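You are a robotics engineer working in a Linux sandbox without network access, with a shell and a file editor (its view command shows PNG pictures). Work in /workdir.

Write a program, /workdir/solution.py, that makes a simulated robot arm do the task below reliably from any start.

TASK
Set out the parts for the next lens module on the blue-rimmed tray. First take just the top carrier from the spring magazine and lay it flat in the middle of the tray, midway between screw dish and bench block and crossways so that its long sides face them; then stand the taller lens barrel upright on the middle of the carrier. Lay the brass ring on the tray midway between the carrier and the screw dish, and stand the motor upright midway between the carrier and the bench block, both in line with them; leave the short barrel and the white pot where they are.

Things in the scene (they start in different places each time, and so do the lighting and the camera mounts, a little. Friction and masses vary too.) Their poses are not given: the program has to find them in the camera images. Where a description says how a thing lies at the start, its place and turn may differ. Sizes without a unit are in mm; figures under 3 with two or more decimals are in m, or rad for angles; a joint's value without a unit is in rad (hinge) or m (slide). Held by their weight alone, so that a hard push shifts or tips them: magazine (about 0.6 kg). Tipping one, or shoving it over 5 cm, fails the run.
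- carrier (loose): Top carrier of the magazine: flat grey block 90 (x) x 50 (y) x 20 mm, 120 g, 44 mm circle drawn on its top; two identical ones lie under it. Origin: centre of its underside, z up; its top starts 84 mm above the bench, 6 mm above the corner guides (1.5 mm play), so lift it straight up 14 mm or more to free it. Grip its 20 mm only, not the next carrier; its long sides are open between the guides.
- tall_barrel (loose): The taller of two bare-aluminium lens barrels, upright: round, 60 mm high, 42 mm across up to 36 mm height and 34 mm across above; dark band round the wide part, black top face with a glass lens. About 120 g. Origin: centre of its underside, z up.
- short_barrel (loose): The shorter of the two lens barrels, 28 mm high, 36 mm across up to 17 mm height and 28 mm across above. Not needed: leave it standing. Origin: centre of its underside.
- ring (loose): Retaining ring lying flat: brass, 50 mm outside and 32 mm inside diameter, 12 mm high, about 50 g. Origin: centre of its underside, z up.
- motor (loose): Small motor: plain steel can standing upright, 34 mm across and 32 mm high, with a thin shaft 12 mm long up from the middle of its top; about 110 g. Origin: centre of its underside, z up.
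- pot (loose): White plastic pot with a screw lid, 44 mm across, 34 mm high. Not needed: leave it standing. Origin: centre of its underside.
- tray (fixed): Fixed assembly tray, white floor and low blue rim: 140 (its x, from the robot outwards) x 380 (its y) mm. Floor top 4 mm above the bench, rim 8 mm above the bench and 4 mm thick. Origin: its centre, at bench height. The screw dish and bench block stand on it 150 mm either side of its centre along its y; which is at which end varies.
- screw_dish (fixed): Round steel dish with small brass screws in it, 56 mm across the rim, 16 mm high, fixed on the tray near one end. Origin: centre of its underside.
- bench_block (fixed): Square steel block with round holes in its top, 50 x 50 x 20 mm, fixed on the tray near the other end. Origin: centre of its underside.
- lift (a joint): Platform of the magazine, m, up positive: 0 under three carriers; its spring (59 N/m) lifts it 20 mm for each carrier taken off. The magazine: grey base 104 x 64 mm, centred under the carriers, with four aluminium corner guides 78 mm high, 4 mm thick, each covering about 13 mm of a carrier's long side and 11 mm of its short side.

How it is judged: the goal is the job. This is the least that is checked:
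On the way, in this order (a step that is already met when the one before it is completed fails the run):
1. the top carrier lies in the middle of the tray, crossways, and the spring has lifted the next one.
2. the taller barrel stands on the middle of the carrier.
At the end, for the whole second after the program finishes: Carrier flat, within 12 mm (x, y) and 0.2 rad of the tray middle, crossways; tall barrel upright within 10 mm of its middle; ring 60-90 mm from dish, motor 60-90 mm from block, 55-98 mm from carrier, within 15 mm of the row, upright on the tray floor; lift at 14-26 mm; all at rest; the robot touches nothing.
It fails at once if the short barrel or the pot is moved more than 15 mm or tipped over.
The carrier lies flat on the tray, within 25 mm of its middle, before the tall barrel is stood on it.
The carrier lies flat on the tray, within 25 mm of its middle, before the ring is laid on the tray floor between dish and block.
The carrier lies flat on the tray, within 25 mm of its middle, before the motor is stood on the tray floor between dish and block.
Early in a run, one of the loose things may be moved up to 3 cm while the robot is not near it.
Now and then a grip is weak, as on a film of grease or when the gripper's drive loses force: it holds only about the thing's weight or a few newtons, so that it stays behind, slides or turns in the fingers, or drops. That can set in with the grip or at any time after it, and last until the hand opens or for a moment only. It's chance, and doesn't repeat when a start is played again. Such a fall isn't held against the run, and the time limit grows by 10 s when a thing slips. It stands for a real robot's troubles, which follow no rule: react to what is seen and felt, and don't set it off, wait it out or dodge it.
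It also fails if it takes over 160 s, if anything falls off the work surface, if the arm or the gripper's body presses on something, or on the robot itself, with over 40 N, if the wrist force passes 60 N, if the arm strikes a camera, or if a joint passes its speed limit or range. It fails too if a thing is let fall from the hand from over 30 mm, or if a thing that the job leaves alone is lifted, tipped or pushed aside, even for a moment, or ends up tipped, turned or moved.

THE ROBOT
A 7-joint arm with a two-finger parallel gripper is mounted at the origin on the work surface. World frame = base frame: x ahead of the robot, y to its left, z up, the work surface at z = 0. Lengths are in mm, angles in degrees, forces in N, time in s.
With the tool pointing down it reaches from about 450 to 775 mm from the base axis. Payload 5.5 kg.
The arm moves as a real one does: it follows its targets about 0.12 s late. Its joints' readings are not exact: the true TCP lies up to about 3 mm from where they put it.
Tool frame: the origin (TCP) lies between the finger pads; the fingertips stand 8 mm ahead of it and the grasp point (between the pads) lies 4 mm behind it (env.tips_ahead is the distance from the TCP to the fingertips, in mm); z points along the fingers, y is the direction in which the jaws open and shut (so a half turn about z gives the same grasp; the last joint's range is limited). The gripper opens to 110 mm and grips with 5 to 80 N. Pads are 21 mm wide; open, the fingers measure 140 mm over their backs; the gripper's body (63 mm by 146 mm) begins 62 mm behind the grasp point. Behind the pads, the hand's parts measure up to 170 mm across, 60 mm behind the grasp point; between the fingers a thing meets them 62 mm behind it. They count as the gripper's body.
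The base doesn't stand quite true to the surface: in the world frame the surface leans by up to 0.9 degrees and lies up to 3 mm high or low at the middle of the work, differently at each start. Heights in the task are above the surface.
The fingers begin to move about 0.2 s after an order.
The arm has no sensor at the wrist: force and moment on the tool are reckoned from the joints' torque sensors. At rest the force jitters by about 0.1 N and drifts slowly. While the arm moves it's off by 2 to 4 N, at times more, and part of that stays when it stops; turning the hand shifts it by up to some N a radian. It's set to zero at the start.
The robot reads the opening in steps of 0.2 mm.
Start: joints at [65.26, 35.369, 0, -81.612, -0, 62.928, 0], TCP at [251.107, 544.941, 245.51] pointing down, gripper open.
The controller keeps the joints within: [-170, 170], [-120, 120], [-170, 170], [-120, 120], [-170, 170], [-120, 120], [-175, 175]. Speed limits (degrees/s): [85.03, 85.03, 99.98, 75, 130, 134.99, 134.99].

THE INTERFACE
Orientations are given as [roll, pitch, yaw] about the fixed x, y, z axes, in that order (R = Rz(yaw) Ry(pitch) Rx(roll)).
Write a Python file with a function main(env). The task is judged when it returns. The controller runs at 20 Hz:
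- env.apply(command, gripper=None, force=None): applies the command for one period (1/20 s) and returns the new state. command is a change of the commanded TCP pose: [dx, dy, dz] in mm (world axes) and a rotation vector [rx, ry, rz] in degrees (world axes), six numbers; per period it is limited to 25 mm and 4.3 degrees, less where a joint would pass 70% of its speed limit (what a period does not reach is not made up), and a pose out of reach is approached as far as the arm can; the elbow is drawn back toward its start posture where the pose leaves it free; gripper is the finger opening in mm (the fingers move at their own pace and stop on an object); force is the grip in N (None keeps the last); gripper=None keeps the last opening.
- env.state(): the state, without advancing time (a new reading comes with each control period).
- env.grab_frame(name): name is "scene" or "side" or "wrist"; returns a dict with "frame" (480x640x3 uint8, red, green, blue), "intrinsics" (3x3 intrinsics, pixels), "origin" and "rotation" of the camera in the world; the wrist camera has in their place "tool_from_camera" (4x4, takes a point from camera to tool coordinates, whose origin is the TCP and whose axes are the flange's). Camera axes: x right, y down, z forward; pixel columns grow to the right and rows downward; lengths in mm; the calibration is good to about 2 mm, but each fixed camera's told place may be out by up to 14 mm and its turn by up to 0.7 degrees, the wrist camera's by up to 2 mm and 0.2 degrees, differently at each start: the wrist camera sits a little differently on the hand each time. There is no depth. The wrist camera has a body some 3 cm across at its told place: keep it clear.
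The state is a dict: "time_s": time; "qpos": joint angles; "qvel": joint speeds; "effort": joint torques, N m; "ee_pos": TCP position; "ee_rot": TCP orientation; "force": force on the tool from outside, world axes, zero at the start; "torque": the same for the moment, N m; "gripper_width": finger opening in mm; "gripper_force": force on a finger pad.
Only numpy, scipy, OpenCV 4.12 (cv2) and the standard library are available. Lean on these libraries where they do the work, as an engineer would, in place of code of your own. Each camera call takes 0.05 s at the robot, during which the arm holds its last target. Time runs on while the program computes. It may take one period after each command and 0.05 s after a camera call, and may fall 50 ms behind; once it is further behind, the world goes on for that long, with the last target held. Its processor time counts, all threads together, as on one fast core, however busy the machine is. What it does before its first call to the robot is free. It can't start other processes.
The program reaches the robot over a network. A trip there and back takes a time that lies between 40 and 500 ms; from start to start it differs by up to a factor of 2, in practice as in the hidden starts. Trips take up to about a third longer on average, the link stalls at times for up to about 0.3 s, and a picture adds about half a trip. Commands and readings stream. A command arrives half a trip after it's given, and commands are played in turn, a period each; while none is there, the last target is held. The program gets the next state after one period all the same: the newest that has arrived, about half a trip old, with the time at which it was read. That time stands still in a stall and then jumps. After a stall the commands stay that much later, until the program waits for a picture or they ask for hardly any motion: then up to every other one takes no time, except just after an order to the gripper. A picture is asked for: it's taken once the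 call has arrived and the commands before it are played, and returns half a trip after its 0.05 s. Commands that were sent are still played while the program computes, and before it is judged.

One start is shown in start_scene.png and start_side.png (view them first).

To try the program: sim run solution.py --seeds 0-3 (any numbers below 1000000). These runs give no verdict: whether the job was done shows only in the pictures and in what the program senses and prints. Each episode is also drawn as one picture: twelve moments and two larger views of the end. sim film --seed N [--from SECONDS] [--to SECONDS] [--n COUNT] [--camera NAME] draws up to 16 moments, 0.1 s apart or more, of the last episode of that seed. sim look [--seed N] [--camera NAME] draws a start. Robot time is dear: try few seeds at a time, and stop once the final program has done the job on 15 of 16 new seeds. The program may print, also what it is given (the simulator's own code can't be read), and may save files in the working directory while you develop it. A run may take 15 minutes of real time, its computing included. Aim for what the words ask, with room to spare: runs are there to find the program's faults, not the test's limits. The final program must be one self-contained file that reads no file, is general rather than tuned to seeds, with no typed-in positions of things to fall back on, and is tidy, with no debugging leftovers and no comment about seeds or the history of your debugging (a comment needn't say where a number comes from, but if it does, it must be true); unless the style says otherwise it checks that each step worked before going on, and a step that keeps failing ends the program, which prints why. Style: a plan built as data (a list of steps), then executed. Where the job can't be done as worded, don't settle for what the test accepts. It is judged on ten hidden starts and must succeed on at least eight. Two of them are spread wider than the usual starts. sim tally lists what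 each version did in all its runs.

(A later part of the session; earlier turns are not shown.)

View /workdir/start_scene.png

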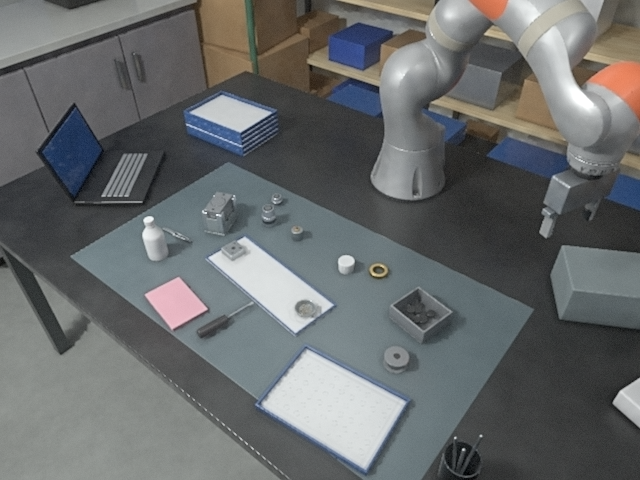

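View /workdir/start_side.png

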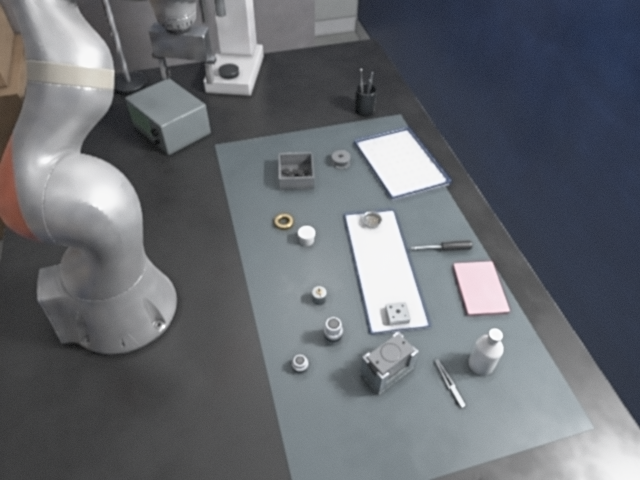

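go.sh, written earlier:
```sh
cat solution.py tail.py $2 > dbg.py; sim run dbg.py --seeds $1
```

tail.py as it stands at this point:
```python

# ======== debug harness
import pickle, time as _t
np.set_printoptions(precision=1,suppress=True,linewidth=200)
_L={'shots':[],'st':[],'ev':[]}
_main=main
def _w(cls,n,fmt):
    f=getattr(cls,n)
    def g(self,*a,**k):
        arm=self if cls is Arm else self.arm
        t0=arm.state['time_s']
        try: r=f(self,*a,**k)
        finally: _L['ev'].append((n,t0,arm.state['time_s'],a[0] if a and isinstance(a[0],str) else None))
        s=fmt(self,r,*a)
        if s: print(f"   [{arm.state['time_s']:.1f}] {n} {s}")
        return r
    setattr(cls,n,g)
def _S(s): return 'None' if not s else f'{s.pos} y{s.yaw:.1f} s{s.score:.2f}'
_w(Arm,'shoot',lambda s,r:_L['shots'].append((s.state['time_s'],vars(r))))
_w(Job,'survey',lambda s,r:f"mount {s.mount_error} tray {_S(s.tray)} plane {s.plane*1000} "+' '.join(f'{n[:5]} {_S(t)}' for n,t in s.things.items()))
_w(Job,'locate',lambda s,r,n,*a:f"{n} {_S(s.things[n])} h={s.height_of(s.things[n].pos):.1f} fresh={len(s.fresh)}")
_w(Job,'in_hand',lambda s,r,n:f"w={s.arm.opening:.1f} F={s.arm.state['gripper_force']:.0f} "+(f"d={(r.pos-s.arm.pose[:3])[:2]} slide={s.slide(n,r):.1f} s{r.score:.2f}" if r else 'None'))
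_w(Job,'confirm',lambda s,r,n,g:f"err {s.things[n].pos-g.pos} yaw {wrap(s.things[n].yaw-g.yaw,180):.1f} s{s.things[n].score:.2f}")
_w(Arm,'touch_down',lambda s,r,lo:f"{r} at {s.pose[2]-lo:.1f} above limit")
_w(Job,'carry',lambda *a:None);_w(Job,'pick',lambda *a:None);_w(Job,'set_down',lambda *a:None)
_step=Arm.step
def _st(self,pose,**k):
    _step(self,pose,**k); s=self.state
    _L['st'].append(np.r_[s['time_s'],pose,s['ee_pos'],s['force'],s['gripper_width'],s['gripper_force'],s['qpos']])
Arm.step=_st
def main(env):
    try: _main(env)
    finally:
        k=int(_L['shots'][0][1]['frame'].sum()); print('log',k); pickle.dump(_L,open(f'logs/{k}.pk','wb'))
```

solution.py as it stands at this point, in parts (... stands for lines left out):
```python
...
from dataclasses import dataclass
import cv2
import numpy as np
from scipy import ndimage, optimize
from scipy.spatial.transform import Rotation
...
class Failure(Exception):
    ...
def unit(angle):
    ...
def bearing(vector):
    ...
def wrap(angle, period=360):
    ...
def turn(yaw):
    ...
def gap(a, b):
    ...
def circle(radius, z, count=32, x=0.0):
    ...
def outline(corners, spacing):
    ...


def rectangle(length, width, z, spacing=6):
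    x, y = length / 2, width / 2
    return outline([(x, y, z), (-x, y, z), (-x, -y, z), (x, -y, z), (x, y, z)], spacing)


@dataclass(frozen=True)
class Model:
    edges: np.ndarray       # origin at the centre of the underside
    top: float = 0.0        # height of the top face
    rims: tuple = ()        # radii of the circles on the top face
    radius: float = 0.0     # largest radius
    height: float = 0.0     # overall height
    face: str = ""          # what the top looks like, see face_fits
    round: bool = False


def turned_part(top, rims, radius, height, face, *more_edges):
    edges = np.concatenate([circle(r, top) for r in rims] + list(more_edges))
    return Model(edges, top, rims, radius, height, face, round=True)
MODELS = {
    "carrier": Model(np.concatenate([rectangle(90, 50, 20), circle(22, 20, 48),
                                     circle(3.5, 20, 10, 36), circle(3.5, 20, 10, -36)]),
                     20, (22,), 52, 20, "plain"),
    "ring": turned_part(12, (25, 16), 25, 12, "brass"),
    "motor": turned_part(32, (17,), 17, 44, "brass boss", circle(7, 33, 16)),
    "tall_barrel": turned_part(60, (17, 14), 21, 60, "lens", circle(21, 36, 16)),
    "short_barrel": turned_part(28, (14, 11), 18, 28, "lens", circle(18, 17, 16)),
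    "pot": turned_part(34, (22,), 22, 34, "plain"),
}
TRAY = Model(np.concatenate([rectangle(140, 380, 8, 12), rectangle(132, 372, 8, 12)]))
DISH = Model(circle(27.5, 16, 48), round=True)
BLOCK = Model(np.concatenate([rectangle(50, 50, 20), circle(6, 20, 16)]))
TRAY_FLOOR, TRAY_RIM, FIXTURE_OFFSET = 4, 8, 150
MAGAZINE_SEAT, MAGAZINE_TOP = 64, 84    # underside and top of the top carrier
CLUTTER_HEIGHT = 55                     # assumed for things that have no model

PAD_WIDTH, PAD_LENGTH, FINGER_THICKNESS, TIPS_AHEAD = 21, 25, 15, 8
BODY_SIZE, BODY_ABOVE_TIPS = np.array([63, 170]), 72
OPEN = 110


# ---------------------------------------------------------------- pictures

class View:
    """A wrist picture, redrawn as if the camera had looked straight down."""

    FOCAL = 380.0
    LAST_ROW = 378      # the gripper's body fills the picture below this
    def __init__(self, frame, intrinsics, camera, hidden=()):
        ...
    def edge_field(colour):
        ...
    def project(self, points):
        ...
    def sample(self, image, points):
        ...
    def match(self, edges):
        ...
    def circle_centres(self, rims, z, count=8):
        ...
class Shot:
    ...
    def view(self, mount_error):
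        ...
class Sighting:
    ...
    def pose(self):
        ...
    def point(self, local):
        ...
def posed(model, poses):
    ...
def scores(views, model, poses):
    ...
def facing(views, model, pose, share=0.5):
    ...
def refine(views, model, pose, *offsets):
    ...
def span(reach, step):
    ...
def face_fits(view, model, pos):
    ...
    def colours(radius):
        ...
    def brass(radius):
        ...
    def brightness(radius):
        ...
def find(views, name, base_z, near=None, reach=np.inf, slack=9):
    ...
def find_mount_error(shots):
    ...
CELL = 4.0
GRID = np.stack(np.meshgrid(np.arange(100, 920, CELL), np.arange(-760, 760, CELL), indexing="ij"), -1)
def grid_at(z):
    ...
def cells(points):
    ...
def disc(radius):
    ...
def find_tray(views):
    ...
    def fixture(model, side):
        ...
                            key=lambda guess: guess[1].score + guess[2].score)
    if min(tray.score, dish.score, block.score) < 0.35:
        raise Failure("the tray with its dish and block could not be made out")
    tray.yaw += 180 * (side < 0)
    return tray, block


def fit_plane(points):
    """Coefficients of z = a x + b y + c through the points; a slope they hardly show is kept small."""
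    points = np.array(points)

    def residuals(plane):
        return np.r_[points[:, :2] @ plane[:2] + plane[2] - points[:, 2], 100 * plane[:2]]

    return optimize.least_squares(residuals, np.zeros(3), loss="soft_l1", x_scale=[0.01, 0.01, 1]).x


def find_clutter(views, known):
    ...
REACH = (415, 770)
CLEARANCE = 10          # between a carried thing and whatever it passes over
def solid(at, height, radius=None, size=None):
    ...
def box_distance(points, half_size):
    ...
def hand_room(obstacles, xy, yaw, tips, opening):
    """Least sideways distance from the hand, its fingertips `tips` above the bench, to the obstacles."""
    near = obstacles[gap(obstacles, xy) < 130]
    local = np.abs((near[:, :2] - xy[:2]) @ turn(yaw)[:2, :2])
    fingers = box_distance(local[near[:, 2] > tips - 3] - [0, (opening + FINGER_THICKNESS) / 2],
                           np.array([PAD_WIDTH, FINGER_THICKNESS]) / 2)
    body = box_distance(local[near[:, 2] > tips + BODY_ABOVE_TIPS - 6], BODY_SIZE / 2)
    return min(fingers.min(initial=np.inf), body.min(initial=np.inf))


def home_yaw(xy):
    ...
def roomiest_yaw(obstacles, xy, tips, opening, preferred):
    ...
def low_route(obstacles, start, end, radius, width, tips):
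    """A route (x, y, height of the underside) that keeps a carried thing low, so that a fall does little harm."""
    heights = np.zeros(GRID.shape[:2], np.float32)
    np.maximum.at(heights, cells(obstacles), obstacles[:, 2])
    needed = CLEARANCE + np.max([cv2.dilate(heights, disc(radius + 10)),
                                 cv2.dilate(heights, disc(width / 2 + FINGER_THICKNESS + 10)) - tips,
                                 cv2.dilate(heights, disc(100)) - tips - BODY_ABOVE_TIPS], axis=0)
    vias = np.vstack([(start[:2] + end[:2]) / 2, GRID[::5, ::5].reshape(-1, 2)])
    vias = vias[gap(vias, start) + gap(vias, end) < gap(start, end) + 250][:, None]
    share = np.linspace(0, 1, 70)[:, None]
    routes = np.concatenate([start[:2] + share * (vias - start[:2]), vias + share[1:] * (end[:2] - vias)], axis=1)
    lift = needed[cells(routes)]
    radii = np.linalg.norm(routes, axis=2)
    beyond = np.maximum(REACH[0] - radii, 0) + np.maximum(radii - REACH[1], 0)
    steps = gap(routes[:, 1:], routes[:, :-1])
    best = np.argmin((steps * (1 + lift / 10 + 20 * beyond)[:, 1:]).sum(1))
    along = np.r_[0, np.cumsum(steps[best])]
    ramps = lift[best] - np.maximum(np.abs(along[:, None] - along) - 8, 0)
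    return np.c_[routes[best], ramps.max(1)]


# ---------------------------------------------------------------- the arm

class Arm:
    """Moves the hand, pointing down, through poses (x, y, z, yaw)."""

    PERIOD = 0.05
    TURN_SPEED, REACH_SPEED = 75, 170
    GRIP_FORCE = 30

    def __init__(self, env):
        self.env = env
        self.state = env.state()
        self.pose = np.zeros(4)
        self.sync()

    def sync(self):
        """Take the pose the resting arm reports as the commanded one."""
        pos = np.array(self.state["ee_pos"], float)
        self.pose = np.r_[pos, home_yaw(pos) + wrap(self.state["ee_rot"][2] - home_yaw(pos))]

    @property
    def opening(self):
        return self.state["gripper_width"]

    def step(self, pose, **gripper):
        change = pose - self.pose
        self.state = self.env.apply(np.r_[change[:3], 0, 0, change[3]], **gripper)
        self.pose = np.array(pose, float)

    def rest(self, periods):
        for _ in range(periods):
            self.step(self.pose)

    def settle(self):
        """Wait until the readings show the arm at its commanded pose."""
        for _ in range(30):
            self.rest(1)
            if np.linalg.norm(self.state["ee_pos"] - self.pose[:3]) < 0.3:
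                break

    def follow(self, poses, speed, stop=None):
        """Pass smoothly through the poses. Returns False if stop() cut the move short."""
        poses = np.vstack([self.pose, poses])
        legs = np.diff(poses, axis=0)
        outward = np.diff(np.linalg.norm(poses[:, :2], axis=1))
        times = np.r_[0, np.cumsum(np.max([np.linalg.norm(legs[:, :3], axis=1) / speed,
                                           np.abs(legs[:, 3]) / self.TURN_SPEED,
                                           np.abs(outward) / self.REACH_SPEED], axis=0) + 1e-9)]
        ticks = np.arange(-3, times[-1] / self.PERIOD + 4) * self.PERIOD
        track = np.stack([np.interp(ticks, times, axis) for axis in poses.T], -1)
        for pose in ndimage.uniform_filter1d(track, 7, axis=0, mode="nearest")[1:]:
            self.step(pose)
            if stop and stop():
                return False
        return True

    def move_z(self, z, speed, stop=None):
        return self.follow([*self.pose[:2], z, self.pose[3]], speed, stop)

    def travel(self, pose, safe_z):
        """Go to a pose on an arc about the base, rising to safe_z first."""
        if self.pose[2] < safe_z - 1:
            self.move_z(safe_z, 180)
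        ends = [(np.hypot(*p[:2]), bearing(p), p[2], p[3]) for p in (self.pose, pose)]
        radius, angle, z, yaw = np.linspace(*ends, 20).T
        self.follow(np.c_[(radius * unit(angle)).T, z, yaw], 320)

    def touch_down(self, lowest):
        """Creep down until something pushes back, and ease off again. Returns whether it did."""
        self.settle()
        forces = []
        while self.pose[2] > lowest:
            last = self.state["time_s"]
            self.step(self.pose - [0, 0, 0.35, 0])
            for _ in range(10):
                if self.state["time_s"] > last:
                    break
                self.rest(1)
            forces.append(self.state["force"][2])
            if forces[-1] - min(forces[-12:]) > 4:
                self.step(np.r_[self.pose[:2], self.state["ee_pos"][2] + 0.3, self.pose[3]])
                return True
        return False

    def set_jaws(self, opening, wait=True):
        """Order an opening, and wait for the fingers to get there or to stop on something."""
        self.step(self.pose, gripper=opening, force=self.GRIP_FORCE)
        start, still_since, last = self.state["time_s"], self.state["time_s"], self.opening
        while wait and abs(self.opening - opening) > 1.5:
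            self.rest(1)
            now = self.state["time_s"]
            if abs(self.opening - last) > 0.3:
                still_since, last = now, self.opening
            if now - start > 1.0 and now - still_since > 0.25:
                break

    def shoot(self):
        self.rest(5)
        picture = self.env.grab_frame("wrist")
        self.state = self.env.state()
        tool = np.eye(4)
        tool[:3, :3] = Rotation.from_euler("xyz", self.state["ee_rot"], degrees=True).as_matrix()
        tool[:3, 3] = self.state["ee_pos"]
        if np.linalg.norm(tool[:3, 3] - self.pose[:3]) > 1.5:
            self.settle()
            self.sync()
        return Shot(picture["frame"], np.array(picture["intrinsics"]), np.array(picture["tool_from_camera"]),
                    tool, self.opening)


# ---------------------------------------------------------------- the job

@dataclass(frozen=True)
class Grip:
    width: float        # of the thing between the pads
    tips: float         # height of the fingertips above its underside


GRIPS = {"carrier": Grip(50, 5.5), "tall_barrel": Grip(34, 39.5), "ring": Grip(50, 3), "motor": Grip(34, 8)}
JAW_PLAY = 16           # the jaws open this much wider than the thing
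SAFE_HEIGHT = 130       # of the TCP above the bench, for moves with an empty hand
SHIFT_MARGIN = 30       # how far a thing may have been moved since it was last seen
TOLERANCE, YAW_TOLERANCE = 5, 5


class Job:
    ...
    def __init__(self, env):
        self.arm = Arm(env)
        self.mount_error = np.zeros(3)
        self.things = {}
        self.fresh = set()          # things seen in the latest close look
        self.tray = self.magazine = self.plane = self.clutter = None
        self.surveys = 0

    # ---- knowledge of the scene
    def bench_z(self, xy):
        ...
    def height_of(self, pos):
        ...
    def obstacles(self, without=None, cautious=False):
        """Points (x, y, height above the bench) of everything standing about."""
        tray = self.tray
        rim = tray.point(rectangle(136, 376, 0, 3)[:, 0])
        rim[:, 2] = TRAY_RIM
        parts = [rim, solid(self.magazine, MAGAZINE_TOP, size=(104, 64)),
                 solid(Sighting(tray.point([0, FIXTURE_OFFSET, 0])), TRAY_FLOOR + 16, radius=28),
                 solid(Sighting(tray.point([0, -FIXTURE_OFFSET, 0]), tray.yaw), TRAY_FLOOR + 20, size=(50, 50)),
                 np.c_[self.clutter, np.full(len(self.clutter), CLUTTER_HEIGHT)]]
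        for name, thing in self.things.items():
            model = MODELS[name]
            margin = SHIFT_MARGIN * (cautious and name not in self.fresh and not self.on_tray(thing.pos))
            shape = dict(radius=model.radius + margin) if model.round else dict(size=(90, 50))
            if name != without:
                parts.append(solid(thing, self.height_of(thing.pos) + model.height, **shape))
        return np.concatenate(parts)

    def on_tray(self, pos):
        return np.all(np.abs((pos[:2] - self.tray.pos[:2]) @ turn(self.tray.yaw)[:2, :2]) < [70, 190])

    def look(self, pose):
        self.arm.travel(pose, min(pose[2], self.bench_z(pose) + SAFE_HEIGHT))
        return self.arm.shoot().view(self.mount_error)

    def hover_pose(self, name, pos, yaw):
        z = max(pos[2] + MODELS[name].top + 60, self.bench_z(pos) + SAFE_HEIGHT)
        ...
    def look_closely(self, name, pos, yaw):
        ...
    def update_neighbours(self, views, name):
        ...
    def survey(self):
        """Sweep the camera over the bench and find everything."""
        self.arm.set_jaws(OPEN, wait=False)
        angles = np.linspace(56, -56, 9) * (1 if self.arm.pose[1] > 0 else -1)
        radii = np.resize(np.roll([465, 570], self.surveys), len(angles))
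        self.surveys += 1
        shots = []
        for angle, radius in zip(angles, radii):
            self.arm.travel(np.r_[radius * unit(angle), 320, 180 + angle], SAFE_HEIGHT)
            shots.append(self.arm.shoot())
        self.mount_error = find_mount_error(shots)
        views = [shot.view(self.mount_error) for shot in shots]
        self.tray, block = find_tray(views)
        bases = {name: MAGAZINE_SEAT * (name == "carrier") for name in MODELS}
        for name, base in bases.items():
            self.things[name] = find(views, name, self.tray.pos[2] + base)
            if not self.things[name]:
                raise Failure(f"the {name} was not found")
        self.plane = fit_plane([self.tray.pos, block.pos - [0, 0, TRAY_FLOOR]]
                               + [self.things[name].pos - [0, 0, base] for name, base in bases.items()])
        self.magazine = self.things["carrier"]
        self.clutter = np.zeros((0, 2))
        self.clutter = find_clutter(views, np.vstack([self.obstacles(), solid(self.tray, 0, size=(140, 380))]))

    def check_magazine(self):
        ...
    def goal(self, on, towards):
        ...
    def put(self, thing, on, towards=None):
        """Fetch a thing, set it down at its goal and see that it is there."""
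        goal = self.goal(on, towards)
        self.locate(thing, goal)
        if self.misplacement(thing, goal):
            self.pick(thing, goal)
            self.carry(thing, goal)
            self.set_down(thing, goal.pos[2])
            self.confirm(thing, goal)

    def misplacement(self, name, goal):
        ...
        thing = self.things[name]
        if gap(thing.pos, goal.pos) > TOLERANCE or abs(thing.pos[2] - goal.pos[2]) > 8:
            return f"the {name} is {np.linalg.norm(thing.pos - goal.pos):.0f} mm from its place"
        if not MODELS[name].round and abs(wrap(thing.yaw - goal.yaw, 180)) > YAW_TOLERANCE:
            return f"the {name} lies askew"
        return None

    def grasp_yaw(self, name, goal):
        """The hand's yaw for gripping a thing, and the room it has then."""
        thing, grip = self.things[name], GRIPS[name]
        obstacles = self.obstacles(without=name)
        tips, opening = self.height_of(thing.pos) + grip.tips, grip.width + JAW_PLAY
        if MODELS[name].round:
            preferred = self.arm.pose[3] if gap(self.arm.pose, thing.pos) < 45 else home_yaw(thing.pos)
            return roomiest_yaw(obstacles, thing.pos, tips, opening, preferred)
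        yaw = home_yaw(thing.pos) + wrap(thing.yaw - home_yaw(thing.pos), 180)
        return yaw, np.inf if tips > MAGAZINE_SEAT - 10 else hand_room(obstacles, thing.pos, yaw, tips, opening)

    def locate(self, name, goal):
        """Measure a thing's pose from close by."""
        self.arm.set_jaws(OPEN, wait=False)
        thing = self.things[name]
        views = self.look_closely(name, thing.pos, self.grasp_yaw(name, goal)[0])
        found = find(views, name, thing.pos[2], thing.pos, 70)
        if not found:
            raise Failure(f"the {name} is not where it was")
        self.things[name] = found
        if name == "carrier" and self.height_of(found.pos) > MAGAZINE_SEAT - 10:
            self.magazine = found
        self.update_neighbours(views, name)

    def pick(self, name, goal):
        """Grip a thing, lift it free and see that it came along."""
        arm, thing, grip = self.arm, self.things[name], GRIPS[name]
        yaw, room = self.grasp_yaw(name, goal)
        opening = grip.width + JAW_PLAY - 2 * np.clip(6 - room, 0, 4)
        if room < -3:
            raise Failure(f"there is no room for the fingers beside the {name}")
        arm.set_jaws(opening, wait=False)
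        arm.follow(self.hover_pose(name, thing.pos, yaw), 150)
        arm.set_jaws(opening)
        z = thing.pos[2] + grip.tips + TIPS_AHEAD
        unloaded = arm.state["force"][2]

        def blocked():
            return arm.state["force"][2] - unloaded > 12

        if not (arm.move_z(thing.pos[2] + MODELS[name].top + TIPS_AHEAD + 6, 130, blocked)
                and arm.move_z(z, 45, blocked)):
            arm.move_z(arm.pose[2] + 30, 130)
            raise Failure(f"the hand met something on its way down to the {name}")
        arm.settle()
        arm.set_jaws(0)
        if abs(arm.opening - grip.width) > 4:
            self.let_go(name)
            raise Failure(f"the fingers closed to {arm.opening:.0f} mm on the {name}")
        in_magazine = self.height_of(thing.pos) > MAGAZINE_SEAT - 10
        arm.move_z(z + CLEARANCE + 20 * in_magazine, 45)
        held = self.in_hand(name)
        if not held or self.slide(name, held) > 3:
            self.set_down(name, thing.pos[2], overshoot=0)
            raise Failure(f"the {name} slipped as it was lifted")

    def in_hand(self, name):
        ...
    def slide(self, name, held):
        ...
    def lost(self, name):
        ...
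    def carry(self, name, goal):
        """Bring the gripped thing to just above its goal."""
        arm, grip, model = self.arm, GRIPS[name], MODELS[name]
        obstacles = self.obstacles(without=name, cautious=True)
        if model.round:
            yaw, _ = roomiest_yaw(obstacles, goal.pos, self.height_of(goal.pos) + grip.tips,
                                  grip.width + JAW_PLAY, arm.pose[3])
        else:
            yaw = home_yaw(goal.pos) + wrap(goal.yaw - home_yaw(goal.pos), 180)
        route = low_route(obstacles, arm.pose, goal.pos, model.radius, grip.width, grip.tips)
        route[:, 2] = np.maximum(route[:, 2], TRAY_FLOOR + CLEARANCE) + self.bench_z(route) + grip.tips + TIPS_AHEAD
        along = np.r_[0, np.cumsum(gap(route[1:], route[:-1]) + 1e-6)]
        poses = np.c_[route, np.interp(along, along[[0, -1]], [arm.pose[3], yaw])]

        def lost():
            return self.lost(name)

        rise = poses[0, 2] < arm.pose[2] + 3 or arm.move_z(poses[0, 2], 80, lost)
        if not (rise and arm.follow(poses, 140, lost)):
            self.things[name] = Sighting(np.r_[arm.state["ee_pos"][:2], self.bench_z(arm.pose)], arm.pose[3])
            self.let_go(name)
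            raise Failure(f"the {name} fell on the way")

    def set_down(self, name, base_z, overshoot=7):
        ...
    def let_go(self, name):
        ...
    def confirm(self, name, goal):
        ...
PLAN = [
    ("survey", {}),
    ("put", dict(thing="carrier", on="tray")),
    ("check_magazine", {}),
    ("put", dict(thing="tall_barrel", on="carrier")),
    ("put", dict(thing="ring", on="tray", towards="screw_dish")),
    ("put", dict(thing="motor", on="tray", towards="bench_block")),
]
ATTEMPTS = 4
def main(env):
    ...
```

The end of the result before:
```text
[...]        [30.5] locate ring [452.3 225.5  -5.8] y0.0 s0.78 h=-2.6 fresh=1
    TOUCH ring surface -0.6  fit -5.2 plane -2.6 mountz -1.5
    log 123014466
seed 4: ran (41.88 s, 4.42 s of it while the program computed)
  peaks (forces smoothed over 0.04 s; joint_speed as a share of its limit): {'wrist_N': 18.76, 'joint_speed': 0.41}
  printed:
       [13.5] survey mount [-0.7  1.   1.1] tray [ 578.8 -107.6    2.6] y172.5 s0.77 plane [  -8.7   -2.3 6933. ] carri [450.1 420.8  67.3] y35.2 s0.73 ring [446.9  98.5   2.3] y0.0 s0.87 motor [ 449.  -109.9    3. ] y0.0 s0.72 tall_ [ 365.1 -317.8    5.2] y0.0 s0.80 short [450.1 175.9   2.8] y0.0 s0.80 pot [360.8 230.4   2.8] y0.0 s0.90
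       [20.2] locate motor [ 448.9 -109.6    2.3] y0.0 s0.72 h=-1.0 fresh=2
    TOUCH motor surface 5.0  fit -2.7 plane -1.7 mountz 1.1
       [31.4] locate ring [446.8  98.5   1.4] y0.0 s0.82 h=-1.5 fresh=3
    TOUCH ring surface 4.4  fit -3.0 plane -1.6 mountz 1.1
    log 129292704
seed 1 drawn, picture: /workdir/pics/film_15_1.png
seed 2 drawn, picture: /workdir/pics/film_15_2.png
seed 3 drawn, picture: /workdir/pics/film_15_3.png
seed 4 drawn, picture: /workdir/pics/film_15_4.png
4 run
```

```bash
cd /workdir; mkdir -p keep; mv logs/* keep/; python3 - <<'E'
s=open('solution.py').read()
def rep(a,b,n=1):
    global s
    assert s.count(a)>=1,a
    s=s.replace(a,b)
def between(a,b,new):
    global s
    i=s.index(a);j=s.index(b,i);s=s[:i]+new+s[j:]
rep("OPEN = 110\n","OPEN = 110\nTIP_DROP = TIPS_AHEAD + 2   # by touch, the fingertips arrive 2 mm sooner than the camera's heights predict\n")
rep('''def fit_plane(points):''','def fit_plane(points, weights):')
rep("np.r_[points[:, :2] @ plane[:2] + plane[2] - points[:, 2], 100 * plane[:2]]","np.r_[(points[:, :2] @ plane[:2] + plane[2] - points[:, 2]) * weights, 60 * plane[:2]]")
between("        self.plane = fit_plane(","        self.magazine = self.things[\"carrier\"]",'''        vague = [self.tray.pos, self.things["carrier"].pos - [0, 0, MAGAZINE_SEAT]]
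        sharp = [block.pos - [0, 0, TRAY_FLOOR]] + [t.pos for name, t in self.things.items() if name != "carrier"]
        self.plane = fit_plane(vague + sharp, [0.4] * len(vague) + [1] * len(sharp))
''')
between("    def touch_down(","    def set_jaws",'''    def touch_down(self, lowest, speed):
        """Creep down until something pushes back, and ease off again. Returns whether it did.

        The arm is stiff, so the grip is made light: the thing gives way in the fingers if pressed.
        """
        self.settle()
        self.step(self.pose, gripper=0, force=self.LIGHT_FORCE)
        forces = []
        while self.pose[2] > lowest:
            last = self.state["time_s"]
            self.step(self.pose - [0, 0, speed * self.PERIOD, 0])
            for _ in range(10):
                if self.state["time_s"] > last:
                    break
                self.rest(1)
            forces.append(self.state["force"][2])
            if forces[-1] - min(forces[-12:]) > 3:
                self.step(np.r_[self.pose[:2], self.state["ee_pos"][2] + 0.2, self.pose[3]])
                return True
        return False

''')
rep("    GRIP_FORCE = 30\n","    GRIP_FORCE, LIGHT_FORCE = 30, 10\n")
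rep("force=self.GRIP_FORCE)","force=self.GRIP_FORCE if opening == 0 else None)")
rep('''    tips: float         # height of the fingertips above its underside
''','''    tips: float         # height of the fingertips above its underside

    @property
    def tcp(self):
        return self.tips + TIP_DROP
''')
rep('''Grip(50, 5.5), "tall_barrel": Grip(34, 39.5), "ring": Grip(50, 3), "motor": Grip(34, 8)''','''Grip(50, 4.5), "tall_barrel": Grip(34, 39), "ring": Grip(50, 3), "motor": Grip(34, 6)''')
rep("grip.tips + TIPS_AHEAD","grip.tcp")
rep("        self.surveys = 0\n","        self.surveys = 0\n        self.grip_offset = 0.0      # of the gripped thing along the hand's x\n")
rep('''    def look(self, pose):''','''    def floor_z(self, xy):
        return self.bench_z(xy) + TRAY_FLOOR * self.on_tray(xy)

    def in_magazine(self, pos):
        return self.height_of(pos) > MAGAZINE_SEAT - 10

    def look(self, pose):''')
between("    def locate(","PLAN = [",'''    def locate(self, name):
        """Measure a thing's pose from close by, after a search if it is not where it was."""
        self.arm.set_jaws(OPEN, wait=False)
        if name in self.astray or not self.measure(name):
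            self.search(name)
            if not self.measure(name):
                raise Failure(f"the {name} could not be made out from close by")

    def measure(self, name):
        thing = self.things[name]
        views = self.look_closely(name, thing.pos, self.grasp_yaw(name)[0])
        found = find(views, name, thing.pos[2], thing.pos, 70)
        if found:
            found.pos[2] = max(found.pos[2], self.floor_z(found.pos))
            self.things[name] = found
            if self.in_magazine(found.pos):
                self.magazine = found
            self.update_neighbours(views, name)
        return found

    def search(self, name):
        """Look for a thing from higher up, around the place where it was last known to be."""
        last = self.things[name].pos
        radius, views = np.clip(np.hypot(*last[:2]) - 20, 480, 680), []
        for swing, outward in ((-9, 0), (9, 0), (0, 50)):
            angle = bearing(last) + swing
            views.append(self.look(np.r_[(radius + outward) * unit(angle), 240, 180 + angle]))
        levels = [TRAY_FLOOR] + [TRAY_FLOOR + 20] * self.on_tray(last)
        if name == "carrier" and gap(last, self.magazine.pos) < 60:
            levels += [MAGAZINE_TOP, MAGAZINE_SEAT]
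        fits = [find(views, name, self.bench_z(last) + level, last, 300) for level in levels]
        fits = [fit for fit in fits if fit and fit.score > 0.42]
        if not fits:
            raise Failure(f"the {name} was not found standing near where it was")
        self.things[name] = fits[0]
        self.astray.discard(name)

    def pick(self, name):
        """Grip a thing, lift it free and see that it came along."""
        arm, thing, grip = self.arm, self.things[name], GRIPS[name]
        yaw, room = self.grasp_yaw(name)
        opening = grip.width + JAW_PLAY - 2 * np.clip(6 - room, 0, 4)
        if room < -3:
            raise Failure(f"there is no room for the fingers beside the {name}")
        arm.set_jaws(opening, wait=False)
        arm.follow(self.hover_pose(name, thing.pos, yaw), 150)
        arm.set_jaws(opening)
        z = thing.pos[2] + grip.tcp
        unloaded = arm.state["force"][2]

        def blocked():
            return arm.state["force"][2] - unloaded > 12

        if not (arm.move_z(thing.pos[2] + MODELS[name].top + TIP_DROP + 4, 130, blocked)
                and arm.move_z(z, 40, blocked)):
            arm.move_z(arm.pose[2] + 30, 130)
            raise Failure(f"the hand met something on its way down to the {name}")
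        arm.settle()
        arm.set_jaws(0)
        closed_to, line = arm.opening, self.sight_line(name)
        if abs(closed_to - grip.width) > 4 or not line:
            self.let_go(name)
            raise Failure(f"the {name} is not properly in the fingers, which closed to {closed_to:.0f} mm")
        self.grip_offset = line.offset_at(0)
        arm.move_z(z + CLEARANCE + 20 * self.in_magazine(thing.pos), 45)
        slide = self.slide(name)
        if slide is None or slide > 2 or arm.state["gripper_force"] < arm.GRIP_FORCE / 2:
            self.set_down(name, thing.pos[2], slide)
            raise Failure(f"the {name} slipped as it was lifted")

    def sight_line(self, name):
        """The line on which the camera sees the top of the gripped thing, or None if it does not."""
        view = self.arm.shoot().view(self.mount_error)
        model, pose = MODELS[name], self.arm.pose - [0, 0, GRIPS[name].tcp, 0]
        fit = refine([view], model, pose, span(6, 1), span(3, 1), np.arange(-18, 6, 1.5), [0])
        if self.lost(name) or fit.score < 0.3:
            return None
        camera, top = (np.array([view.origin - [0, 0, model.top], fit.pos]) - pose[:3]) @ turn(pose[3])
        slope = (top[0] - camera[0]) / (top[2] - camera[2])
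        return SightLine(top[0] - slope * top[2], slope)

    def slide(self, name):
        """How far the gripped thing has moved since the grip, taken as a slide down; None if it is out of sight."""
        line = self.sight_line(name)
        return line and abs((self.grip_offset - line.offset) / line.slope)

    def lost(self, name):
        return self.arm.opening < GRIPS[name].width - 5

    def carry(self, name, goal):
        """Bring the gripped thing to just above its goal."""
        arm, grip, model = self.arm, GRIPS[name], MODELS[name]
        obstacles = self.obstacles(without=name, cautious=True)
        if model.round:
            yaw, _ = roomiest_yaw(obstacles, goal.pos, self.height_of(goal.pos) + grip.tips,
                                  grip.width + JAW_PLAY, arm.pose[3])
        else:
            yaw = home_yaw(goal.pos) + wrap(goal.yaw - home_yaw(goal.pos), 180)
        route = low_route(obstacles, arm.pose, goal.pos, model.radius, grip.width, grip.tips)
        route[:, 2] += self.bench_z(route) + grip.tcp
        route[-1, :2] -= self.grip_offset * unit(yaw)
        along = np.r_[0, np.cumsum(gap(route[1:], route[:-1]) + 1e-6)]
        poses = np.c_[route, np.interp(along, along[[0, -1]], [arm.pose[3], yaw])]

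        def lost():
            return self.lost(name)

        risen = poses[0, 2] < arm.pose[2] + 3 or arm.move_z(poses[0, 2], 80, lost)
        if not (risen and arm.follow(poses, 140, lost)):
            self.things[name] = Sighting(np.r_[arm.state["ee_pos"][:2], self.bench_z(arm.pose)], arm.pose[3])
            self.astray.add(name)
            self.rise(name)
            raise Failure(f"the {name} fell on the way")

    def set_down(self, name, base_z, slide):
        """Lower the gripped thing until it stands on something at about base_z, and let go."""
        arm = self.arm
        z = base_z + GRIPS[name].tcp
        self.things[name] = Sighting(np.r_[arm.pose[:2], base_z], arm.pose[3])
        if not self.lost(name):
            in_magazine = self.in_magazine(self.things[name].pos)
            if slide is not None and not in_magazine:
                arm.move_z(min(z + slide + 2.5, arm.pose[2]), 60)
            arm.touch_down(z - (0 if in_magazine else 5), 4 if arm.pose[2] < z + 8 else 8)
        if self.lost(name):
            self.rise(name)
        else:
            self.let_go(name)

    def let_go(self, name):
        self.arm.set_jaws(GRIPS[name].width + JAW_PLAY)
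        self.rise(name)

    def rise(self, name):
        self.arm.move_z(max(self.hover_pose(name, self.things[name].pos, 0)[2], self.arm.pose[2]), 130)
        self.arm.set_jaws(OPEN, wait=False)

    def confirm(self, name, goal):
        found = find([self.arm.shoot().view(self.mount_error)], name, goal.pos[2], goal.pos, 40, slack=4)
        if not found:
            raise Failure(f"the {name} is not to be seen at its place")
        self.things[name] = found
        if problem := self.misplacement(name, goal):
            raise Failure(problem)


''')
rep("line.offset_at(0)","line.offset")
rep('''GRIPS = {''','''@dataclass(frozen=True)
class SightLine:
    """A line of sight beside the hand: x = offset + slope * (height above where the thing's top should be)."""
    offset: float
    slope: float


GRIPS = {''')
rep("self.locate(thing, goal)","self.locate(thing)");rep("self.pick(thing, goal)","self.pick(thing)")
rep("self.set_down(thing, goal.pos[2])","self.set_down(thing, goal.pos[2], self.slide(thing))")
rep("def grasp_yaw(self, name, goal)","def grasp_yaw(self, name)")
rep("np.inf if tips > MAGAZINE_SEAT - 10 else","np.inf if self.in_magazine(thing.pos) else")
rep("        self.tray = self.magazine = self.plane","        self.astray = set()         # things that have fallen\n        self.tray = self.magazine = self.plane")
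rep('''        rim = tray.point(rectangle(136, 376, 0, 3)[:, 0])
''','''        rim = tray.point(rectangle(136, 376, 0, 3)[:, 0])
''')
rep("parts = [rim, solid(","parts = [rim, solid(tray, TRAY_FLOOR, size=(132, 372)), solid(")
rep("np.vstack([self.obstacles(), solid(self.tray, 0, size=(140, 380))])","self.obstacles()")
rep("local[near[:, 2] > tips - 3]","local[near[:, 2] > tips - 2]")
open('solution.py','w').write(s)
t=open('tail.py').read()
i=t.index("_w(Job,'in_hand'");j=t.index("_w(Job,'confirm'")
t=t[:i]+'''_w(Job,'slide',lambda s,r,n:f"w={s.arm.opening:.1f} F={s.arm.state['gripper_force']:.0f} off={s.grip_offset:.1f} {r if r is None else round(r,1)}")
_w(Job,'search',lambda s,r,n:_S(s.things[n]))
'''+t[j:]
t=t.replace("lambda s,r,lo:","lambda s,r,lo,*a:").replace("fresh={len(s.fresh)}","room={s.grasp_yaw(n)[1]:.0f}")
open('tail.py','w').write(t)
E
time sh go.sh 1-8 | cut -c1-200
```

```text
seed 1: ran (89.02 s, 5.39 s of it while the program computed)
  peaks (forces smoothed over 0.04 s; joint_speed as a share of its limit): {'wrist_N': 20.74, 'joint_speed': 0.46}
  printed:
       [12.8] survey mount [ 0.5  2.5 -1. ] tray [653.6 -25.7  -1.1] y7.4 s0.71 plane [  -9.2   -1.  3749.7] carri [ 511.5 -487.    67. ] y174.6 s0.77 ring [ 484.1 -133.9   -1.4] y0.0 s0.85 motor [331
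     12.8 s  survey: done
       [19.2] locate carrier [ 511.6 -486.7   65.2] y174.4 s0.75 h=65.7 room=inf
       [24.6] slide w=49.9 F=30 off=-0.6 0.0
       [29.4] slide w=49.9 F=30 off=-0.6 0.8
       [31.0] touch_down True at 6.0 above limit
       [33.1] confirm err [-1.   0.1 -0.7] yaw 0.2 s0.79
     33.1 s  put carrier: done
     35.9 s  check_magazine: done
       [39.3] locate tall_barrel [510.   25.5  -0.9] y0.0 s0.79 h=0.1 room=inf
       [44.8] slide w=32.9 F=30 off=0.9 0.1
       [46.8] slide w=32.9 F=30 off=0.9 0.0
       [48.4] touch_down True at 5.0 above limit
       [50.2] confirm err [-0.7  0.3 -2.8] yaw 0.0 s0.72
     50.2 s  put tall_barrel: done
       [53.0] locate ring [ 484.  -134.2   -0.6] y0.0 s0.78 h=0.0 room=44
       [58.5] slide w=48.6 F=18 off=-0.4 0.1
       [61.4] slide w=48.6 F=18 off=-0.4 0.6
       [64.0] touch_down True at 2.9 above limit
       [66.2] confirm err [-0.7  0.2 -0.2] yaw -7.4 s0.71
     66.2 s  put ring: done
       [70.0] locate motor [330.4 304.1   0.4] y0.0 s0.72 h=0.0 room=93
       [75.7] slide w=33.6 F=30 off=0.0 0.3
       [80.5] slide w=33.6 F=30 off=0.0 0.7
       [82.5] touch_down True at 4.3 above limit
     84.8 s  put motor: the motor is 9 mm from its place
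       [87.4] locate motor [663.3 -99.2   2. ] y0.0 s0.55 h=4.3 room=19
     87.4 s  put motor: done
    All parts are set out.
    log 131128986
seed 2: ran (110.92 s, 5.65 s of it while the program computed)
  peaks (forces smoothed over 0.04 s; joint_speed as a share of its limit): {'wrist_N': 20.74, 'joint_speed': 0.48}
  printed:
       [13.0] survey mount [ 1.1  0.8 -0.1] tray [ 669.8 -123.9   -5. ] y-7.8 s0.65 plane [    4.5     8.1 -3579.8] carri [590.4 291.3  67.5] y174.8 s0.67 ring [397.8 288.9   0.1] y0.0 s0.84 motor [53
     13.0 s  survey: done
       [20.6] locate carrier [589.4 292.3  67.8] y175.0 s0.73 h=66.4 room=inf
       [26.1] slide w=49.9 F=30 off=-0.1 0.0
       [30.6] slide w=49.9 F=30 off=-0.1 0.4
       [32.3] touch_down True at 6.2 above limit
       [34.5] confirm err [-1.5  0.3 -1.8] yaw 0.1 s0.74
     34.5 s  put carrier: done
     37.0 s  check_magazine: done
       [40.8] locate tall_barrel [ 465.1 -108.5   -2.4] y0.0 s0.77 h=0.0 room=42
       [46.2] slide w=32.9 F=30 off=1.0 0.0
       [48.6] slide w=32.9 F=30 off=1.0 0.0
       [50.0] touch_down True at 5.9 above limit
       [51.9] confirm err [-0.2 -0.3 -2.2] yaw 0.0 s0.64
     51.9 s  put tall_barrel: done
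       [55.2] locate ring [396.  288.6   0.6] y0.0 s0.83 h=0.1 room=inf
       [61.0] slide w=48.6 F=30 off=1.4 0.1
       [65.1] slide w=48.6 F=30 off=1.4 0.7
       [67.3] touch_down True at 4.4 above limit
       [69.5] confirm err [ 0.9  1.5 -1.1] yaw 7.8 s0.71
     69.5 s  put ring: done
       [72.4] locate motor [528.3 -36.9  -1.5] y0.0 s0.64 h=0.0 room=71
       [78.0] slide w=33.6 F=30 off=1.4 2.1
       [80.2] touch_down True at 5.1 above limit
     82.0 s  put motor: the motor slipped as it was lifted
       [84.3] locate motor [527.9 -37.3  -1.5] y0.0 s0.68 h=0.0 room=72
       [89.9] slide w=33.9 F=6 off=-0.1 8.9
       [90.6] touch_down True at 15.1 above limit
     92.2 s  put motor: the motor slipped as it was lifted
       [94.4] locate motor [527.8 -37.8  -1.5] y0.0 s0.69 h=0.0 room=72
       [100.1] slide w=33.6 F=30 off=-0.1 1.7
       [102.6] slide w=33.6 F=30 off=-0.1 1.1
       [104.6] touch_down True at 4.9 above limit
    106.8 s  put motor: the motor is not to be seen at its place
       [109.3] locate motor [ 659.6 -198.4    2. ] y0.0 s0.48 h=4.3 room=19
    109.3 s  put motor: done
    All parts are set out.
    log 128952322
seed 3: ran (83.07 s, 5.41 s of it while the program computed)
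  peaks (forces smoothed over 0.04 s; joint_speed as a share of its limit): {'wrist_N': 18.23, 'joint_speed': 0.5}
  printed:
       [12.9] survey mount [-0.7  0.9 -1.5] tray [543.7 -23.8  -4.4] y1.0 s0.79 plane [    1.8     2.2 -4883.4] carri [422.9 445.1  63.3] y1.2 s0.75 ring [452.3 224.9  -4.2] y0.0 s0.83 motor [426.5 -3
     12.9 s  survey: done
       [20.9] locate carrier [422.5 445.5  63.5] y1.0 s0.75 h=66.7 room=inf
       [26.5] slide w=49.9 F=30 off=0.1 0.1
       [31.1] slide w=49.9 F=30 off=0.1 0.5
       [32.2] touch_down True at 8.0 above limit
       [34.3] confirm err [-0.8  0.4  0.9] yaw -0.0 s0.80
     34.3 s  put carrier: done
     36.7 s  check_magazine: done
       [41.0] locate tall_barrel [ 392.9 -133.9   -4.5] y0.0 s0.80 h=0.0 room=46
       [46.4] slide w=32.9 F=30 off=0.7 0.2
       [48.7] slide w=32.9 F=30 off=0.7 0.2
       [49.9] touch_down True at 7.4 above limit
       [51.7] confirm err [-0.3  0.4  0.2] yaw 0.0 s0.75
     51.7 s  put tall_barrel: done
       [54.8] locate ring [452.  224.8  -3.6] y0.0 s0.78 h=0.0 room=19
       [60.4] slide w=48.9 F=30 off=-0.2 0.0
       [62.7] slide w=48.9 F=30 off=-0.2 0.9
       [64.6] touch_down True at 5.9 above limit
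       [66.8] confirm err [ 0.7  1.1 -0.2] yaw -1.0 s0.73
     66.8 s  put ring: done
       [70.0] locate motor [424.8 -38.1  -4.2] y0.0 s0.71 h=0.0 room=37
       [75.8] slide w=33.6 F=30 off=-0.3 0.0
       [78.1] slide w=33.6 F=30 off=-0.3 0.0
       [79.4] touch_down True at 6.8 above limit
       [81.5] confirm err [ 0.7  1.2 -2.8] yaw -1.0 s0.53
     81.5 s  put motor: done
    All parts are set out.
    log 123014466
seed 4: ran (92.2 s, 5.65 s of it while the program computed)
  peaks (forces smoothed over 0.04 s; joint_speed as a share of its limit): {'wrist_N': 20.68, 'joint_speed': 0.46}
  printed:
       [13.5] survey mount [-0.7  1.   1.1] tray [ 578.8 -107.6    2.6] y172.5 s0.77 plane [ -11.9   -3.3 8154.2] carri [450.1 420.8  67.3] y35.2 s0.73 ring [446.9  98.5   2.3] y0.0 s0.87 motor [ 449.
     13.5 s  survey: done
       [21.8] locate carrier [449.3 421.3  66.7] y35.0 s0.73 h=65.3 room=inf
       [27.5] slide w=49.9 F=30 off=0.5 0.0
       [32.9] slide w=49.9 F=30 off=0.5 0.2
       [34.6] touch_down True at 6.7 above limit
       [37.2] confirm err [0.  0.2 0.6] yaw 0.2 s0.79
     37.2 s  put carrier: done
     40.0 s  check_magazine: done
       [44.6] locate tall_barrel [ 364.3 -317.5    4.9] y0.0 s0.82 h=0.0 room=45
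       [50.2] slide w=32.9 F=30 off=0.1 0.0
       [53.4] slide w=32.9 F=30 off=0.1 0.1
       [55.0] touch_down True at 5.9 above limit
       [57.1] confirm err [0.1 0.1 0.4] yaw 0.0 s0.68
     57.1 s  put tall_barrel: done
       [60.2] locate ring [446.7  98.5   2.5] y0.0 s0.83 h=0.0 room=20
       [66.0] slide w=49.6 F=30 off=0.2 0.0
       [69.5] slide w=49.6 F=30 off=0.2 0.6
       [71.9] touch_down True at 5.4 above limit
       [74.5] confirm err [-0.5  0.5  0.9] yaw 7.5 s0.72
     74.5 s  put ring: done
       [78.1] locate motor [ 448.7 -109.7    3.2] y0.0 s0.71 h=0.0 room=46
       [83.9] slide w=33.6 F=30 off=2.0 0.0
       [86.2] slide w=33.6 F=30 off=2.0 2.5
       [88.4] touch_down True at 5.6 above limit
       [90.6] confirm err [ 1.1 -1.1 -0.3] yaw 7.5 s0.55
     90.6 s  put motor: done
    All parts are set out.
    log 129292704
seed 5: ran (114.29 s, 5.9 s of it while the program computed)
  peaks (forces smoothed over 0.04 s; joint_speed as a share of its limit): {'wrist_N': 21.97, 'joint_speed': 0.6}
  printed:
       [14.0] survey mount [-2.   0.6  0.2] tray [624.3 -42.2   0.1] y-4.3 s0.80 plane [    3.1    14.7 -3266.9] carri [581.1 342.4  68.6] y167.4 s0.69 ring [383.3 217.5   0.3] y0.0 s0.84 motor [491.9
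     14.0 s  survey: done
       [22.1] locate carrier [581.  343.8  68.4] y167.1 s0.72 h=64.8 room=inf
       [28.0] slide w=49.9 F=30 off=0.6 0.1
       [32.0] slide w=49.9 F=30 off=0.6 0.3
       [33.6] touch_down True at 6.1 above limit
       [36.0] confirm err [-0.4  0.1 -1.2] yaw -0.1 s0.77
     36.0 s  put carrier: done
     38.7 s  check_magazine: done
       [42.0] locate tall_barrel [497.5  72.3  -0.7] y0.0 s0.77 h=0.0 room=53
       [47.7] slide w=32.9 F=30 off=1.2 0.1
       [49.9] slide w=32.9 F=30 off=1.2 0.1
       [51.8] touch_down True at 5.0 above limit
       [53.8] confirm err [ 0.4 -0.  -0.4] yaw 0.0 s0.72
     53.8 s  put tall_barrel: done
       [57.4] locate ring [381.2 216.2   1.1] y0.0 s0.78 h=0.0 room=60
       [63.2] slide w=49.6 F=30 off=-0.5 0.5
       [66.5] slide w=49.6 F=30 off=-0.5 0.5
       [68.7] touch_down True at 5.1 above limit
       [71.2] confirm err [-0.2  0.7 -1.7] yaw 4.3 s0.69
     71.2 s  put ring: done
       [73.9] locate motor [490.9 181.7   0.9] y0.0 s0.62 h=0.0 room=20
       [79.9] slide w=33.6 F=8 off=1.4 10.2
       [80.8] touch_down True at 15.0 above limit
     82.6 s  put motor: the motor slipped as it was lifted
       [84.9] locate motor [490.5 181.8   0.9] y0.0 s0.61 h=0.0 room=20
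       [91.0] slide w=33.4 F=30 off=2.2 2.4
       [92.8] touch_down True at 7.2 above limit
     94.6 s  put motor: the motor slipped as it was lifted
       [97.0] locate motor [490.5 182.1   0.9] y0.0 s0.62 h=0.0 room=20
       [103.1] slide w=33.6 F=30 off=1.0 0.1
       [107.9] slide w=33.6 F=30 off=1.0 1.5
       [110.2] touch_down True at 5.5 above limit
       [112.7] confirm err [-1.  -0.8 -4.1] yaw 4.3 s0.54
    112.7 s  put motor: done
    All parts are set out.
    log 124194116
seed 6: ran (115.27 s, 5.78 s of it while the program computed)
  peaks (forces smoothed over 0.04 s; joint_speed as a share of its limit): {'wrist_N': 22.43, 'joint_speed': 0.56}
  printed:
       [13.6] survey mount [-0.4  0.5 -2.2] tray [624.1 -96.3   0.7] y-2.5 s0.73 plane [  -5.8    3.1 4940.9] carri [523.7 300.5  67.4] y19.6 s0.75 ring [420.8 346.3   2.9] y0.0 s0.83 motor [439.5 -80
     13.6 s  survey: done
       [21.5] locate carrier [523.9 301.4  67.2] y19.2 s0.73 h=64.4 room=inf
       [27.1] slide w=49.9 F=30 off=-0.6 1.9
       [31.4] slide w=49.9 F=30 off=-0.6 0.2
       [34.1] touch_down False at -0.1 above limit
       [36.3] confirm err [-0.5 -0.   0.5] yaw 0.0 s0.81
     36.3 s  put carrier: done
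     39.0 s  check_magazine: done
       [42.1] locate tall_barrel [335.5 234.8   3.7] y0.0 s0.82 h=0.0 room=inf
       [49.0] slide w=33.2 F=4 off=0.0 10.0
       [51.2] touch_down True at 15.1 above limit
     52.6 s  put tall_barrel: the tall_barrel slipped as it was lifted
       [54.9] locate tall_barrel [335.3 234.9   3.7] y0.0 s0.82 h=0.0 room=inf
       [61.6] slide w=32.9 F=30 off=0.2 0.0
       [65.8] slide w=32.9 F=30 off=0.2 0.1
       [69.3] touch_down True at 4.3 above limit
       [71.3] confirm err [-0.5 -0.2 -3.5] yaw 0.0 s0.76
     71.3 s  put tall_barrel: done
       [75.2] locate ring [419.8 346.9   3.6] y0.0 s0.78 h=0.0 room=21
       [81.9] slide w=49.1 F=30 off=-0.6 0.1
       [86.8] slide w=49.1 F=30 off=-0.6 1.4
       [90.5] touch_down True at 4.4 above limit
       [92.8] confirm err [ 0.8 -0.3  3.5] yaw 2.5 s0.70
     92.8 s  put ring: done
       [96.0] locate motor [439.  -80.6   2.1] y0.0 s0.75 h=0.0 room=30
       [103.1] slide w=33.6 F=30 off=0.2 0.1
       [105.8] slide w=33.6 F=30 off=0.2 3.6
       [109.9] touch_down True at 4.6 above limit
       [112.3] confirm err [ 2.4 -2.1 -0. ] yaw 2.5 s0.34
    112.3 s  put motor: done
    All parts are set out.
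    log 126761964
seed 7: ran (84.48 s, 5.03 s of it while the program computed)
  peaks (forces smoothed over 0.04 s; joint_speed as a share of its limit): {'wrist_N': 19.5, 'joint_speed': 0.67}
  printed:
       [13.5] survey mount [-0.4  1.5 -1.2] tray [613.7  42.1  -2.9] y175.0 s0.83 plane [    4.4    10.4 -1461.4] carri [ 589.9 -331.1   62.1] y169.4 s0.76 ring [466.4 -50.8  -1. ] y0.0 s0.86 motor [ 
     13.5 s  survey: done
       [20.0] locate carrier [ 589.8 -330.4   62.6] y169.3 s0.72 h=64.9 room=inf
       [25.5] slide w=49.9 F=30 off=-0.1 0.2
       [29.3] slide w=49.9 F=30 off=-0.1 0.3
       [30.9] touch_down True at 6.2 above limit
       [33.0] confirm err [-0.3  0.3  0.4] yaw 0.2 s0.77
     33.0 s  put carrier: done
     35.1 s  check_magazine: done
       [37.8] locate tall_barrel [ 484.4 -238.2   -1.8] y0.0 s0.83 h=0.0 room=22
       [43.3] slide w=32.9 F=30 off=0.5 0.0
       [46.9] slide w=32.9 F=30 off=0.5 0.0
       [49.2] touch_down True at 3.1 above limit
       [51.3] confirm err [-0.4 -0.1 -1.2] yaw 0.0 s0.76
     51.3 s  put tall_barrel: done
       [54.1] locate ring [465.2 -50.9   0.1] y0.0 s0.81 h=0.0 room=61
       [59.6] slide w=48.9 F=30 off=-0.7 0.0
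       [61.8] slide w=48.9 F=30 off=-0.7 0.3
       [64.5] touch_down True at 2.7 above limit
       [66.7] confirm err [ 1.  -0.6  1.8] yaw 5.0 s0.72
     66.7 s  put ring: done
       [69.4] locate motor [ 434.2 -245.9   -2.1] y0.0 s0.74 h=0.0 room=86
       [75.1] slide w=33.6 F=30 off=-0.2 0.0
       [79.4] slide w=33.6 F=30 off=-0.2 0.1
       [80.8] touch_down True at 6.4 above limit
       [83.0] confirm err [ 0.6  1.8 -3.7] yaw 5.0 s0.53
     83.0 s  put motor: done
    All parts are set out.
    log 128140133
seed 8: ran (89.4 s, 5.53 s of it while the program computed)
  peaks (forces smoothed over 0.04 s; joint_speed as a share of its limit): {'wrist_N': 19.69, 'joint_speed': 0.61}
  printed:
       [13.8] survey mount [ 0.2  1.7 -0.8] tray [591.8 131.4  -3.4] y184.5 s0.73 plane [ -2.1  -0.3 365.5] carri [398.3 275.   64. ] y1.6 s0.68 ring [ 377.5 -217.2   -0.4] y0.0 s0.83 motor [ 463.1 -1
     13.8 s  survey: done
       [22.2] locate carrier [398.  275.7  64. ] y1.6 s0.70 h=64.5 room=inf
       [28.2] slide w=49.9 F=30 off=0.0 0.1
       [31.3] slide w=49.9 F=30 off=0.0 0.1
       [33.1] touch_down True at 5.2 above limit
       [35.4] confirm err [-0.  -0.1 -1.2] yaw -0.2 s0.76
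     35.4 s  put carrier: done
     37.1 s  check_magazine: done
       [39.4] locate tall_barrel [463.2 183.1  -0.6] y0.0 s0.78 h=0.0 room=22
       [45.1] slide w=32.9 F=30 off=0.2 0.0
       [47.1] slide w=32.9 F=30 off=0.2 0.1
       [48.9] touch_down True at 4.8 above limit
       [50.9] confirm err [-1.2 -0.2 -3.9] yaw 0.0 s0.62
     50.9 s  put tall_barrel: done
       [54.5] locate ring [ 378.5 -217.2   -0.4] y0.0 s0.80 h=0.0 room=70
       [60.5] slide w=48.9 F=30 off=0.8 0.1
       [64.3] slide w=48.9 F=30 off=0.8 1.8
       [67.1] touch_down True at 4.3 above limit
       [69.5] confirm err [-0.2 -1.5  0.4] yaw -4.5 s0.69
     69.5 s  put ring: done
       [72.6] locate motor [ 463.  -111.3   -0.6] y0.0 s0.66 h=0.0 room=44
       [78.5] slide w=33.6 F=30 off=0.5 0.1
       [82.5] slide w=33.6 F=30 off=0.5 1.2
       [85.5] touch_down False at -0.1 above limit
       [87.8] confirm err [ 1.1 -2.5  5.9] yaw -4.5 s0.48
     87.8 s  put motor: done
    All parts are set out.
    log 89737935
seed 1 drawn, picture: /workdir/pics/film_23_1.png
seed 2 drawn, picture: /workdir/pics/film_23_2.png
seed 3 drawn, picture: /workdir/pics/film_23_3.png
seed 4 drawn, picture: /workdir/pics/film_23_4.png
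seed 5 drawn, picture: /workdir/pics/film_23_5.png
seed 6 drawn, picture: /workdir/pics/film_23_6.png
seed 7 drawn, picture: /workdir/pics/film_23_7.png
seed 8 drawn, picture: /workdir/pics/film_23_8.png
8 run

real	2m30.258s
user	0m0.028s
sys	0m0.010s
```

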